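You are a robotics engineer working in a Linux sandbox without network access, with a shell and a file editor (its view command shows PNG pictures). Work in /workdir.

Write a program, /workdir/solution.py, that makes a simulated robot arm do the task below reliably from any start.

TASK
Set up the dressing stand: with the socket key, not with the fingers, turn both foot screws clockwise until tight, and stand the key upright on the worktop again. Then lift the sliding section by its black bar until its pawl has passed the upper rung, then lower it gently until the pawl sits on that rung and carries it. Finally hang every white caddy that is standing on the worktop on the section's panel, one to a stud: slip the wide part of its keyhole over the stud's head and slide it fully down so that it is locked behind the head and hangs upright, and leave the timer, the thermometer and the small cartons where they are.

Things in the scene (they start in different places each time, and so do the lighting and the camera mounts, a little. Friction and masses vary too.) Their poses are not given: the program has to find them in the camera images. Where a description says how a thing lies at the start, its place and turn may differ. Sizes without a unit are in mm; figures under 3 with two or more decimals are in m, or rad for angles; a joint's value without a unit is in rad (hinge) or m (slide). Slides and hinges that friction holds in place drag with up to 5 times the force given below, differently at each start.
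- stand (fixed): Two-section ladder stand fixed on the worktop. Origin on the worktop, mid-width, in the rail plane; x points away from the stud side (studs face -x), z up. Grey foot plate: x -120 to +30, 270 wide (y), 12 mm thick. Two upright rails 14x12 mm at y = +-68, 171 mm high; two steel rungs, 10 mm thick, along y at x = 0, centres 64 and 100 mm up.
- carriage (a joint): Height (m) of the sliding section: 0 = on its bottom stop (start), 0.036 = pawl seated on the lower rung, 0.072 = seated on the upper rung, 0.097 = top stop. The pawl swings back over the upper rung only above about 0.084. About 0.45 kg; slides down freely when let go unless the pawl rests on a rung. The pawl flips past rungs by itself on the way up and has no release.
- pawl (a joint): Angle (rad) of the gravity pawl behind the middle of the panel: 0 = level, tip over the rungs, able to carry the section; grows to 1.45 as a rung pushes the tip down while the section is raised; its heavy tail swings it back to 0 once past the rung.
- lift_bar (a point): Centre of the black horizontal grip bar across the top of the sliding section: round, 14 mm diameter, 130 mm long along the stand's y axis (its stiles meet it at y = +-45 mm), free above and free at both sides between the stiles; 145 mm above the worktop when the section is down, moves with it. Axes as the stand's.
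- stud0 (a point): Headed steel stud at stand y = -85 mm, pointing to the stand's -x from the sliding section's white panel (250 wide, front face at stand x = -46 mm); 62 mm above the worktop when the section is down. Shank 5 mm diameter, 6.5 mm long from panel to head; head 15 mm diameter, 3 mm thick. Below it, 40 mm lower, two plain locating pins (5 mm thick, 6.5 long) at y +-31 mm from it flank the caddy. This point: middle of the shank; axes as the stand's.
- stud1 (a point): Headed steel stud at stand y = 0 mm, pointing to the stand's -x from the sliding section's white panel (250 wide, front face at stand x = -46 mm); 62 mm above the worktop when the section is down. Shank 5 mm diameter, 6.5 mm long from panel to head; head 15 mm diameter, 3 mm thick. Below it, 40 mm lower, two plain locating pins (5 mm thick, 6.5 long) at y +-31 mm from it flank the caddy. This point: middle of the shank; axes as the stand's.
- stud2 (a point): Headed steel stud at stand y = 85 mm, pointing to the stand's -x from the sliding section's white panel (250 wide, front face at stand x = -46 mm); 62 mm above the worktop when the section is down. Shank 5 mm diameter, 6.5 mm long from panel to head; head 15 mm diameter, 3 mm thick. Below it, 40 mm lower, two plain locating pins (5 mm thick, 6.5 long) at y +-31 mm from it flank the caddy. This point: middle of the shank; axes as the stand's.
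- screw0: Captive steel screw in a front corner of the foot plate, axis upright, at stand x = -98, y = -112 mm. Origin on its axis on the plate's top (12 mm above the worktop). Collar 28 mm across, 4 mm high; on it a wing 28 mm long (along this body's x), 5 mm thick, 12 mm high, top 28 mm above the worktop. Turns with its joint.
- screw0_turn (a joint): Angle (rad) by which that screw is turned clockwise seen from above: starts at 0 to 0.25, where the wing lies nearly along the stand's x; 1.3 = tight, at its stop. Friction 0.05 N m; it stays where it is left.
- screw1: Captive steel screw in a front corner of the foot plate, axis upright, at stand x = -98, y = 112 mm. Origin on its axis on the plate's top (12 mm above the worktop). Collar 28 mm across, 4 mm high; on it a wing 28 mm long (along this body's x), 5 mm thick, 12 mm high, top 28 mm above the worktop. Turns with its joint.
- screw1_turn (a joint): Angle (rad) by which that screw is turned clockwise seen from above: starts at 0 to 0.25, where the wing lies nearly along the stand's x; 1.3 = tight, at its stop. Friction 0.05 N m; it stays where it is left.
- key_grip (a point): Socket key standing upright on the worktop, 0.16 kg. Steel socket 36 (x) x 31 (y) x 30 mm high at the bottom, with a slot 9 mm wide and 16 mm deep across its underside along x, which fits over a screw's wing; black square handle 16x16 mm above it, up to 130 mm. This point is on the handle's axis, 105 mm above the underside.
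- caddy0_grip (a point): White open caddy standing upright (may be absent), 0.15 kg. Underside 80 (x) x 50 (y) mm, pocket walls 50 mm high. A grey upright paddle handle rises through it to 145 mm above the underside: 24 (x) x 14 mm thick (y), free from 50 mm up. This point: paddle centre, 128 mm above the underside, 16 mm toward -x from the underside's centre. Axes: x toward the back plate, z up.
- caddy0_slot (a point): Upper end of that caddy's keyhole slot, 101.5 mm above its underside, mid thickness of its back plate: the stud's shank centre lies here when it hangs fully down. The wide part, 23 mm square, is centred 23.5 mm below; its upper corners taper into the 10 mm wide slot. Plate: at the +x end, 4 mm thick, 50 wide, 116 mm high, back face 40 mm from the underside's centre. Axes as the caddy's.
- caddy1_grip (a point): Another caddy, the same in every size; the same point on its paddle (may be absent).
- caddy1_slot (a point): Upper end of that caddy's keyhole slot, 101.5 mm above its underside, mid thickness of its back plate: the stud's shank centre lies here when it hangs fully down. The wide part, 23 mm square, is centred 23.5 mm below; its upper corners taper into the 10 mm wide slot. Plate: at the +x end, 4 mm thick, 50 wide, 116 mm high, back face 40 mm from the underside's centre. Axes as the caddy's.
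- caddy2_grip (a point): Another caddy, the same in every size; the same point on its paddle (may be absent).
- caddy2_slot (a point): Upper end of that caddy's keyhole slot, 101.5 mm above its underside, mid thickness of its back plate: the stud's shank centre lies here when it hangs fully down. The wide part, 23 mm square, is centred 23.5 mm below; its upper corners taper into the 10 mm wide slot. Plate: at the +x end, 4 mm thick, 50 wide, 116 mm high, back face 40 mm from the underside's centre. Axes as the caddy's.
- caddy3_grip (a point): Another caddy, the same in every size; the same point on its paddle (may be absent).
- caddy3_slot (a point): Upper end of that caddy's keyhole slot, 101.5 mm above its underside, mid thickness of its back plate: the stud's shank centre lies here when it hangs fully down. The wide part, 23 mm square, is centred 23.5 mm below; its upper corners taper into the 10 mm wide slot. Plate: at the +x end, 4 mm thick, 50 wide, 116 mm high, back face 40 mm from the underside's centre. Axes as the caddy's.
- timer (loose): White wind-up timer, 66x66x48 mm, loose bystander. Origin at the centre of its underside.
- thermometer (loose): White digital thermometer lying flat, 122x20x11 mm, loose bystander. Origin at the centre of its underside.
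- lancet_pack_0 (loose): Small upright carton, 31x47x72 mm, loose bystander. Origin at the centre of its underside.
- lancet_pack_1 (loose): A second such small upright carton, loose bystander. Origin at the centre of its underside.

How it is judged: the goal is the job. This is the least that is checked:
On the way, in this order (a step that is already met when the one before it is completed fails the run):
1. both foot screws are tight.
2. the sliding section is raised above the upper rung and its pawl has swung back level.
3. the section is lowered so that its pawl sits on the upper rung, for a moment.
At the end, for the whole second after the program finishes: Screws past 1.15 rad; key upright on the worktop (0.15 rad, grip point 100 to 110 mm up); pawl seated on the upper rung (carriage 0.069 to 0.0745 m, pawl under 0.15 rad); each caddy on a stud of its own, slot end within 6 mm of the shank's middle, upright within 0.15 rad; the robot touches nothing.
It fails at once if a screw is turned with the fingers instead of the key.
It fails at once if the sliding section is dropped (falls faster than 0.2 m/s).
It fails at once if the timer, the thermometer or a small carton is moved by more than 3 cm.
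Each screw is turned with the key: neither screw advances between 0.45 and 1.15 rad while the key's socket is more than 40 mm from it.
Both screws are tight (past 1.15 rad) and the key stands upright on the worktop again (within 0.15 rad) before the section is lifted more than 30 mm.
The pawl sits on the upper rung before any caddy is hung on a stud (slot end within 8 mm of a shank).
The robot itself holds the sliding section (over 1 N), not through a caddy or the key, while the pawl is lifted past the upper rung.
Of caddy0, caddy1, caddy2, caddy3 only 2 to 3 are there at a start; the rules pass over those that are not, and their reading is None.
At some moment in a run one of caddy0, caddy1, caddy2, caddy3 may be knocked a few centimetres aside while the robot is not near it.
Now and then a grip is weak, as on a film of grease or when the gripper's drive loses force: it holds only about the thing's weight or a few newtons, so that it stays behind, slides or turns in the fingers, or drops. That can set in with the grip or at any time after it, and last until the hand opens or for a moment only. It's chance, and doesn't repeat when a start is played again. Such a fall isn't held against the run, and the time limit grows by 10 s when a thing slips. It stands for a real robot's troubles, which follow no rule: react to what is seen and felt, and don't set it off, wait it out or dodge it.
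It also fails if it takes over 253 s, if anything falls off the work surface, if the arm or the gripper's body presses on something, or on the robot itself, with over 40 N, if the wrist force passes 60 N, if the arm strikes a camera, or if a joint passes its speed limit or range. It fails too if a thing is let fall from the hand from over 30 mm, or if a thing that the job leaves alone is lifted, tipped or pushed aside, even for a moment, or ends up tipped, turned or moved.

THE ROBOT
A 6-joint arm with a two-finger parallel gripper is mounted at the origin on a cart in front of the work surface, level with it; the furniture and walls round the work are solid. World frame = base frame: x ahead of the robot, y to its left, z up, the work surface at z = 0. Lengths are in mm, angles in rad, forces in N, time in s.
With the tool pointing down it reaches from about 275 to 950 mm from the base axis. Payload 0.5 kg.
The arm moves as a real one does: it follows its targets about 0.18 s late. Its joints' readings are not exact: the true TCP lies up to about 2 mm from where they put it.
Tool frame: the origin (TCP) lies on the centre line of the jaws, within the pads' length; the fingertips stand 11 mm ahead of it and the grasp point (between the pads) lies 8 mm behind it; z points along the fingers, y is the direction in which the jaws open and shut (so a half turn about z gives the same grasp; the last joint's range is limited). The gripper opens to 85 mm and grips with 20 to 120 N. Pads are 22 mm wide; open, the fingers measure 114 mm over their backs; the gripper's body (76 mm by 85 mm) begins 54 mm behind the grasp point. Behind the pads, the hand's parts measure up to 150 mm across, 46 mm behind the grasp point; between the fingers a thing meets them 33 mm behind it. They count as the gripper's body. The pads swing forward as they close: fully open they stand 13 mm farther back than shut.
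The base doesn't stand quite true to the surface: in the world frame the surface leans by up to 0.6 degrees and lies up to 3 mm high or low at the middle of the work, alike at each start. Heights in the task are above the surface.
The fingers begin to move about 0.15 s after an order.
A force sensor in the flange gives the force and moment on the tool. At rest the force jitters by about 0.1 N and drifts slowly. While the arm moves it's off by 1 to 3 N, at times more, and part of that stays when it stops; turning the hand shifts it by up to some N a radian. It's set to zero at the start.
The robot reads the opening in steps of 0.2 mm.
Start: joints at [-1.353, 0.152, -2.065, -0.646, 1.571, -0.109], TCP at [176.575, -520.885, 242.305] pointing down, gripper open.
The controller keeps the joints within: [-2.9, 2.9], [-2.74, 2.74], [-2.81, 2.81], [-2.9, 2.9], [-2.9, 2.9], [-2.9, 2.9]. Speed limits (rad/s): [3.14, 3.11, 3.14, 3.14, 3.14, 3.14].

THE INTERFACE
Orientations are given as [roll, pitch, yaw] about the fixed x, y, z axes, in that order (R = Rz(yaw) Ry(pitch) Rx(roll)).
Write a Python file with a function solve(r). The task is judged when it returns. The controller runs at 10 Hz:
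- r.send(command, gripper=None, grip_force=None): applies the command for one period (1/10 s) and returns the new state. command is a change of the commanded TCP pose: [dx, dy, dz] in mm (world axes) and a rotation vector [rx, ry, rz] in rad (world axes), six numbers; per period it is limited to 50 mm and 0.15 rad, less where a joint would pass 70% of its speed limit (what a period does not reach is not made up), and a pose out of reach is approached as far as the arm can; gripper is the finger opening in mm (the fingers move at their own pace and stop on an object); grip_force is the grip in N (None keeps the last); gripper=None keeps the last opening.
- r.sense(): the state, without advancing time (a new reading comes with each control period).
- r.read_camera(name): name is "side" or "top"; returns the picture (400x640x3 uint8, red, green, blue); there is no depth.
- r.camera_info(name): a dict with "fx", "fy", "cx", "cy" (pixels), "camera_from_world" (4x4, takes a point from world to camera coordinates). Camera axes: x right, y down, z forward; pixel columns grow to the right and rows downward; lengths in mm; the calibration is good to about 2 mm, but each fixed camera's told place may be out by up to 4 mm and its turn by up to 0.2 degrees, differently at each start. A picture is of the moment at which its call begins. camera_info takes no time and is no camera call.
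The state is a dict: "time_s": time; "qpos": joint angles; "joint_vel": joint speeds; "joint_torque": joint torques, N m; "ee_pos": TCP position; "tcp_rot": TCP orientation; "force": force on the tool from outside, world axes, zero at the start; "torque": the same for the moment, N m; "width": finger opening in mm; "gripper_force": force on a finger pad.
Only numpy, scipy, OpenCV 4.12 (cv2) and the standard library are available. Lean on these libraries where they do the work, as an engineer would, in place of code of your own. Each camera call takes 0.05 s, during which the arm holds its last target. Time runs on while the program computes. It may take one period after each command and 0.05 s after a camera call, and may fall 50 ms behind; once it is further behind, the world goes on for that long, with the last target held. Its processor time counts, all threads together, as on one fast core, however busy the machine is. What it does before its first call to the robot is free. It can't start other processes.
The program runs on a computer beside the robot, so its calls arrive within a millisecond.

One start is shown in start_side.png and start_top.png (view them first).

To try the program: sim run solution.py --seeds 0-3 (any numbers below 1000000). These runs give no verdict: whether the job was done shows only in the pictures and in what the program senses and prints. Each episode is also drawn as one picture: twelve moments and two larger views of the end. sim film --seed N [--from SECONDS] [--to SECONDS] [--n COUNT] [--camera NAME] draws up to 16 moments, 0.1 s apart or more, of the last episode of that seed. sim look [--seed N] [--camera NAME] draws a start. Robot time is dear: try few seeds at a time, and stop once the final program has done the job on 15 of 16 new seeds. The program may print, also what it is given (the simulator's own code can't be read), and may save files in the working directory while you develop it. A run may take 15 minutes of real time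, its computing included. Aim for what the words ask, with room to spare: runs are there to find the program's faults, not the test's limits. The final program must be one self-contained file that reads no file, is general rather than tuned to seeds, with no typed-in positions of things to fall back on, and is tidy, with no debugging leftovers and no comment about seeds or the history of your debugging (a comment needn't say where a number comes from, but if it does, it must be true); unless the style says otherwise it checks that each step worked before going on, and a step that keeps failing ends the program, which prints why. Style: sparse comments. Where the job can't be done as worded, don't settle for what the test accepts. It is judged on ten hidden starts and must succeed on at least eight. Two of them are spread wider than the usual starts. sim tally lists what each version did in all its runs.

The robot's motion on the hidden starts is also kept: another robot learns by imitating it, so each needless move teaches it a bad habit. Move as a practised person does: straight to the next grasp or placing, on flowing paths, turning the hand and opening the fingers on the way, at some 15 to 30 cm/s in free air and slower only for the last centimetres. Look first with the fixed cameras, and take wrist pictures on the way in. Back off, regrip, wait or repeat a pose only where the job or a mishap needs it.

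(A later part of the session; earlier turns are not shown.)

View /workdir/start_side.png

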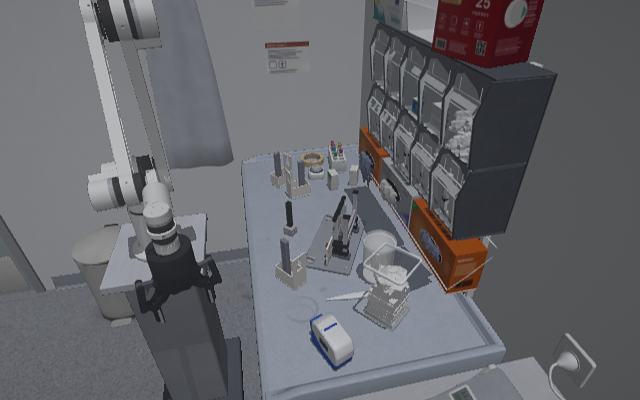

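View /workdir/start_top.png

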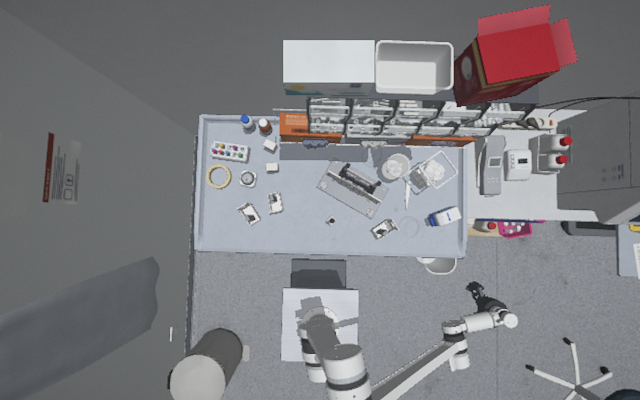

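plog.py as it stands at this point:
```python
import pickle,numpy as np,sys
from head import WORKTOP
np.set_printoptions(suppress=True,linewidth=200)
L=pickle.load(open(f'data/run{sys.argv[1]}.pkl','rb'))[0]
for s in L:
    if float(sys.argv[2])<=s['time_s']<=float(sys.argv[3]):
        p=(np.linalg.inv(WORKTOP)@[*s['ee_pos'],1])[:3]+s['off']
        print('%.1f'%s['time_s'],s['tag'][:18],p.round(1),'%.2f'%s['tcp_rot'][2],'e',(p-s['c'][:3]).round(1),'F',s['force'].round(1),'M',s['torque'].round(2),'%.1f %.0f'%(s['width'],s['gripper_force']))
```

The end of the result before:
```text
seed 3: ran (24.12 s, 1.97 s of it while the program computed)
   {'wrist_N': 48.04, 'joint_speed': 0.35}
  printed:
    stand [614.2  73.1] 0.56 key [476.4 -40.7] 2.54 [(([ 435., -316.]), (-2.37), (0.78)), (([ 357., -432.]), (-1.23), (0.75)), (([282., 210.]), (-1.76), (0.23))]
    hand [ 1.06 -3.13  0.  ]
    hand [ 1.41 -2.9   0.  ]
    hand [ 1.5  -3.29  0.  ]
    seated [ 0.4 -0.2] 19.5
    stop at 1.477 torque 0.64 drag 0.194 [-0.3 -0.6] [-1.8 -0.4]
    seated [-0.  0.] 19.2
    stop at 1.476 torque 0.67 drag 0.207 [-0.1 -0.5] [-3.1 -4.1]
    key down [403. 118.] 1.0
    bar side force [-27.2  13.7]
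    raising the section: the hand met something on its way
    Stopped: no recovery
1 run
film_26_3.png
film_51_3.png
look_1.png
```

```bash
cd /workdir; python3 plog.py 3 8.5 11; echo; python3 plog.py 3 19 24
```

View /workdir/pics/film_51_3.png

```text
8.6 feel<seat_key<do_s [591.7 -73.7 122. ] 0.43 e [1.1 0.1 3.2] F [-2.4  2.4 -1.4] M [0.74 0.35 0.04] 15.1 78
8.7 feel<seat_key<do_s [592.  -73.7 120.8] 0.44 e [1.4 0.1 3.2] F [-2.9  3.5 -1. ] M [0.97 0.44 0.05] 15.1 78
8.8 feel<seat_key<do_s [591.8 -73.7 119.3] 0.43 e [1.2 0.2 2.7] F [-2.7  3.2 -1.3] M [0.8  0.3  0.04] 15.1 78
8.9 feel<seat_key<do_s [591.5 -73.7 118. ] 0.43 e [0.9 0.2 1.8] F [-2.4  1.5 -1.5] M [0.54 0.21 0.03] 15.1 78
9.0 feel<seat_key<do_s [591.2 -73.8 117. ] 0.43 e [0.6 0.1 1. ] F [-1.8  1.7 -1.3] M [0.51 0.19 0.03] 15.1 78
9.1 feel<seat_key<do_s [591.  -73.8 116.5] 0.43 e [0.4 0.  0.5] F [-1.8  1.9 -1.6] M [0.48 0.16 0.02] 15.1 78
9.2 turn_screw<do_scre [590.9 -73.8 116.3] 0.43 e [0.3 0.  0.3] F [-2.   1.6 -1.4] M [0.46 0.16 0.02] 15.1 78
9.3 turn_screw<do_scre [590.8 -73.8 116.2] 0.43 e [0.2 0.  0.2] F [-2.4  1.4 -1.5] M [0.52 0.18 0.02] 15.1 78
9.4 turn_screw<do_scre [590.7 -73.8 116.1] 0.41 e [0.1 0.1 0.1] F [-2.8  2.1 -0.9] M [0.59 0.23 0.18] 15.1 78
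9.5 turn_screw<do_scre [590.7 -73.8 116.1] 0.37 e [0.1 0.1 0.1] F [-2.2  1.  -0.7] M [0.49 0.17 0.23] 15.1 78
9.6 turn_screw<do_scre [590.7 -73.8 116.2] 0.30 e [0.1 0.  0.2] F [-1.5  1.  -0.6] M [0.44 0.1  0.22] 15.1 78
9.7 turn_screw<do_scre [590.7 -73.9 116.2] 0.22 e [ 0.1 -0.   0.2] F [-1.7  0.6 -1.5] M [0.4  0.06 0.23] 15.1 78
9.8 turn_screw<do_scre [590.7 -73.9 116.2] 0.14 e [ 0.1 -0.1  0.2] F [-1.3  1.5 -1.8] M [ 0.35 -0.03  0.22] 15.1 78
9.9 turn_screw<do_scre [590.7 -74.  116.2] 0.05 e [ 0.1 -0.1  0.2] F [-0.8  0.7 -2.4] M [ 0.29 -0.1   0.22] 15.1 78
10.0 turn_screw<do_scre [590.7 -74.  116.2] -0.04 e [ 0.1 -0.2  0.2] F [-0.6  0.7 -3.7] M [ 0.24 -0.11  0.22] 15.1 78
10.1 turn_screw<do_scre [590.7 -74.1 116.2] -0.13 e [ 0.1 -0.2  0.2] F [ 0.2  1.7 -3.4] M [ 0.18 -0.15  0.23] 15.1 78
10.2 turn_screw<do_scre [590.7 -74.1 116.2] -0.22 e [ 0.1 -0.3  0.2] F [-0.8  0.6 -3.2] M [ 0.12 -0.18  0.22] 15.1 78
10.3 turn_screw<do_scre [590.7 -74.2 116.2] -0.31 e [ 0.1 -0.3  0.2] F [ 0.5 -0.2 -3.2] M [ 0.08 -0.19  0.23] 15.1 78
10.4 turn_screw<do_scre [590.7 -74.2 116.2] -0.40 e [ 0.1 -0.4  0.2] F [-0.4  1.  -3.5] M [ 0.03 -0.17  0.22] 15.1 78
10.5 turn_screw<do_scre [590.7 -74.3 116.2] -0.49 e [ 0.1 -0.4  0.2] F [-0.6 -0.1 -3.8] M [-0.02 -0.17  0.23] 15.1 78
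10.6 turn_screw<do_scre [590.7 -74.3 116.2] -0.58 e [ 0.1 -0.5  0.2] F [-0.3  0.2 -3.7] M [-0.06 -0.14  0.23] 15.1 78
10.7 turn_screw<do_scre [590.7 -74.4 116.2] -0.65 e [ 0.1 -0.5  0.2] F [-0.6 -0.3 -3.9] M [-0.1  -0.09  0.23] 15.1 78
10.8 turn_screw<do_scre [590.7 -74.4 116.2] -0.71 e [ 0.1 -0.5  0.2] F [-0.6 -0.1 -3.9] M [-0.13 -0.06  0.22] 15.1 78
10.9 turn_screw<do_scre [590.7 -74.4 116.2] -0.75 e [ 0.  -0.6  0.2] F [-0.3 -0.4 -3. ] M [-0.15 -0.02  0.22] 15.1 78
11.0 turn_screw<do_scre [590.6 -74.5 116.2] -0.79 e [ 0.  -0.6  0.2] F [-0.1 -0.4 -3. ] M [-0.15 -0.    0.22] 15.1 78

19.0 feel<stand_key<do_ [404.2 118.  110.6] -0.76 e [1.  0.1 8.1] F [-0.2 -0.2 -1.6] M [-0.02  0.01 -0.  ] 15.1 78
19.1 feel<stand_key<do_ [403.4 117.8 105.1] -0.76 e [ 0.2 -0.   4.5] F [-0.5  0.  -2.1] M [-0.01  0.   -0.  ] 15.1 78
19.2 feel<stand_key<do_ [403.3 117.8 102.1] -0.76 e [ 0.1 -0.   2.7] F [-0.9 -0.4 -1.9] M [-0.01  0.01 -0.01] 15.1 78
19.3 feel<stand_key<do_ [403.4 117.9 100.6] -0.76 e [0.2 0.  2.4] F [-0.4 -0.1 -1.4] M [-0.02  0.   -0.01] 15.1 78
19.4 feel<stand_key<do_ [403.5 117.9  99.4] -0.76 e [0.3 0.  2.4] F [-0.8 -0.2 -1.2] M [-0.01  0.01 -0.01] 15.1 78
19.5 feel<stand_key<do_ [403.4 117.9  98.2] -0.76 e [0.2 0.  2.4] F [ 0.1 -0.3 -1.8] M [-0.01  0.01  0.  ] 15.1 78
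19.6 feel<stand_key<do_ [404.6 118.   98. ] -0.76 e [1.5 0.1 3.4] F [-2.8 -0.5 13.1] M [-0.28  0.75 -0.02] 15.1 80
19.7 settle<release<sta [405.5 118.1  98. ] -0.76 e [2.3 0.2 0.4] F [-4.1 -0.7 20.8] M [-0.41  1.21 -0.01] 15.1 81
19.8 settle<release<sta [404.7 118.   97.4] -0.76 e [ 1.5  0.1 -0.3] F [ 0.7 -0.1  0.3] M [-0.   -0.03 -0.01] 21.0 0
19.9 settle<release<sta [403.7 117.8  96.6] -0.76 e [ 0.5 -0.1 -1. ] F [-0.5  0.2  0.4] M [-0.  0.  0.] 35.7 0
20.0 move<stand_key<do_ [403.1 117.7  96.2] -0.76 e [-0.1 -0.2 -3. ] F [-0.5  0.5  0.2] M [-0.01  0.   -0.  ] 37.9 0
20.1 move<stand_key<do_ [402.6 117.6  96.7] -0.76 e [-0.6 -0.2 -6.9] F [-0.3  0.1 -0.8] M [-0.01 -0.    0.  ] 37.9 0
20.2 move<stand_key<do_ [401.8 117.6  99.6] -0.76 e [ -1.4  -0.3 -13. ] F [-0.5  0.6 -0.8] M [ 0.  0. -0.] 37.9 0
20.3 move<stand_key<do_ [400.1 117.4 105.3] -0.76 e [ -3.1  -0.5 -19.2] F [-0.9  0.6 -1.2] M [-0.01  0.02 -0.  ] 37.9 0
20.4 move<stand_key<do_ [399.5 117.4 114.8] -0.76 e [ -3.7  -0.5 -23.2] F [-1.  -0.6 -1.3] M [0.   0.02 0.  ] 37.9 0
20.5 move<do_section [400.  117.5 127. ] -0.76 e [ -5.4   0.5 -23.3] F [-0.2 -0.   0. ] M [-0.01  0.01 -0.01] 37.9 0
20.6 move<do_section [401.5 117.9 139.8] -0.76 e [-10.6   3.1 -20.3] F [-0.8 -0.  -1.4] M [-0.    0.02  0.01] 37.9 0
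20.7 move<do_section [405.7 117.5 151.2] -0.76 e [-19.8   7.5 -15. ] F [-2.7  0.6 -0.3] M [ 0.01  0.04 -0.01] 37.9 0
20.8 move<do_section [415.  114.8 159.9] -0.78 e [-28.4  11.  -10. ] F [-1.2  0.2 -0.9] M [0.03 0.03 0.  ] 37.9 0
20.9 move<do_section [429.7 110.1 167.9] -0.79 e [-33.8  13.5  -4.4] F [0.8 0.1 1.1] M [-0.    0.04 -0.01] 37.9 0
21.0 move<do_section [447.7 104.2 172.5] -0.82 e [-35.9  14.6  -2.3] F [-1.7  0.7 -0.8] M [-0.01  0.02 -0.01] 37.9 0
21.1 move<do_section [467.   97.5 174.9] -0.85 e [-36.7  15.   -2.3] F [-0.2  0.8 -0.1] M [-0.    0.01 -0.  ] 37.9 0
21.2 move<do_section [486.8  90.6 177.3] -0.87 e [-37.   15.2  -2.4] F [-0.5  0.9 -0.5] M [-0.01  0.01  0.  ] 37.9 0
21.3 move<do_section [506.9  83.7 179.8] -0.90 e [-37.   15.4  -2.3] F [-0.6  1.1 -1.9] M [-0.    0.01 -0.01] 37.9 0
21.4 move<do_section [526.9  76.8 182.4] -0.93 e [-34.8  14.8  -0.9] F [-1.4  1.2  0.1] M [-0.01  0.01 -0.01] 37.9 0
21.5 move<do_section [546.   70.3 184.4] -0.96 e [-29.1  13.    2.3] F [-0.5 -0.3 -0.1] M [-0.02 -0.01  0.  ] 37.9 0
21.6 move<do_section [562.1  64.8 184.7] -0.98 e [-19.8   9.8   7.6] F [ 0.1 -0.   0.4] M [-0.02 -0.03 -0.  ] 37.9 0
21.7 move<do_section [573.2  60.6 181.8] -0.99 e [-10.9   6.4  12.2] F [ 0.6 -0.1  1.9] M [-0.02 -0.04  0.01] 37.9 0
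21.8 move<do_section [578.9  57.6 174.8] -1.00 e [-5.2  3.4 13.8] F [-0.3 -1.   0.5] M [-0.02 -0.03 -0.01] 37.9 0
21.9 move<do_section [581.7  55.9 166.6] -1.01 e [-2.3  1.7 14.3] F [-0.5  0.5 -0. ] M [-0.01 -0.   -0.01] 37.9 0
22.0 settle<close<do_se [584.4  55.1 159.4] -1.01 e [ 0.3  0.9 14.7] F [-0.3  0.1 -0.8] M [-0.01 -0.01  0.  ] 37.9 0
22.1 settle<close<do_se [586.1  54.7 152.2] -1.01 e [ 2.   0.4 13.4] F [ 0.2 -1.  -0.4] M [-0.02 -0.01  0.  ] 37.9 0
22.2 settle<close<do_se [585.3  54.4 144.4] -1.01 e [1.2 0.2 8.4] F [-0.3 -0.3 -0.5] M [-0.01  0.   -0.01] 37.9 0
22.3 close<do_section [584.4  54.3 138.9] -1.01 e [0.3 0.1 3.9] F [-0.7  0.7 -0. ] M [-0.01  0.    0.  ] 37.9 0
22.4 close<do_section [584.3  54.3 136.5] -1.01 e [0.2 0.1 1.5] F [-0.4  0.1 -0.1] M [-0.01 -0.   -0.01] 32.2 0
22.5 close<do_section [584.4  54.3 135.8] -1.01 e [0.3 0.  0.8] F [-0.1 -0.3  0.3] M [-0.01 -0.   -0.01] 17.3 0
22.6 close<do_section [583.8  53.7 135.6] -1.01 e [-0.3 -0.5  0.6] F [-30.4  -2.6  36.8] M [-0.59  5.44 -0.02] 11.9 81
22.7 close<do_section [583.8  53.7 135.6] -1.01 e [-0.3 -0.5  0.6] F [-30.5  -2.9  37. ] M [-0.57  5.44 -0.01] 11.9 81
22.8 move<do_section [583.8  53.7 135.6] -1.01 e [-0.3 -0.6 -0.2] F [-30.6  -2.9  37.2] M [-0.58  5.45 -0.02] 11.9 81
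```

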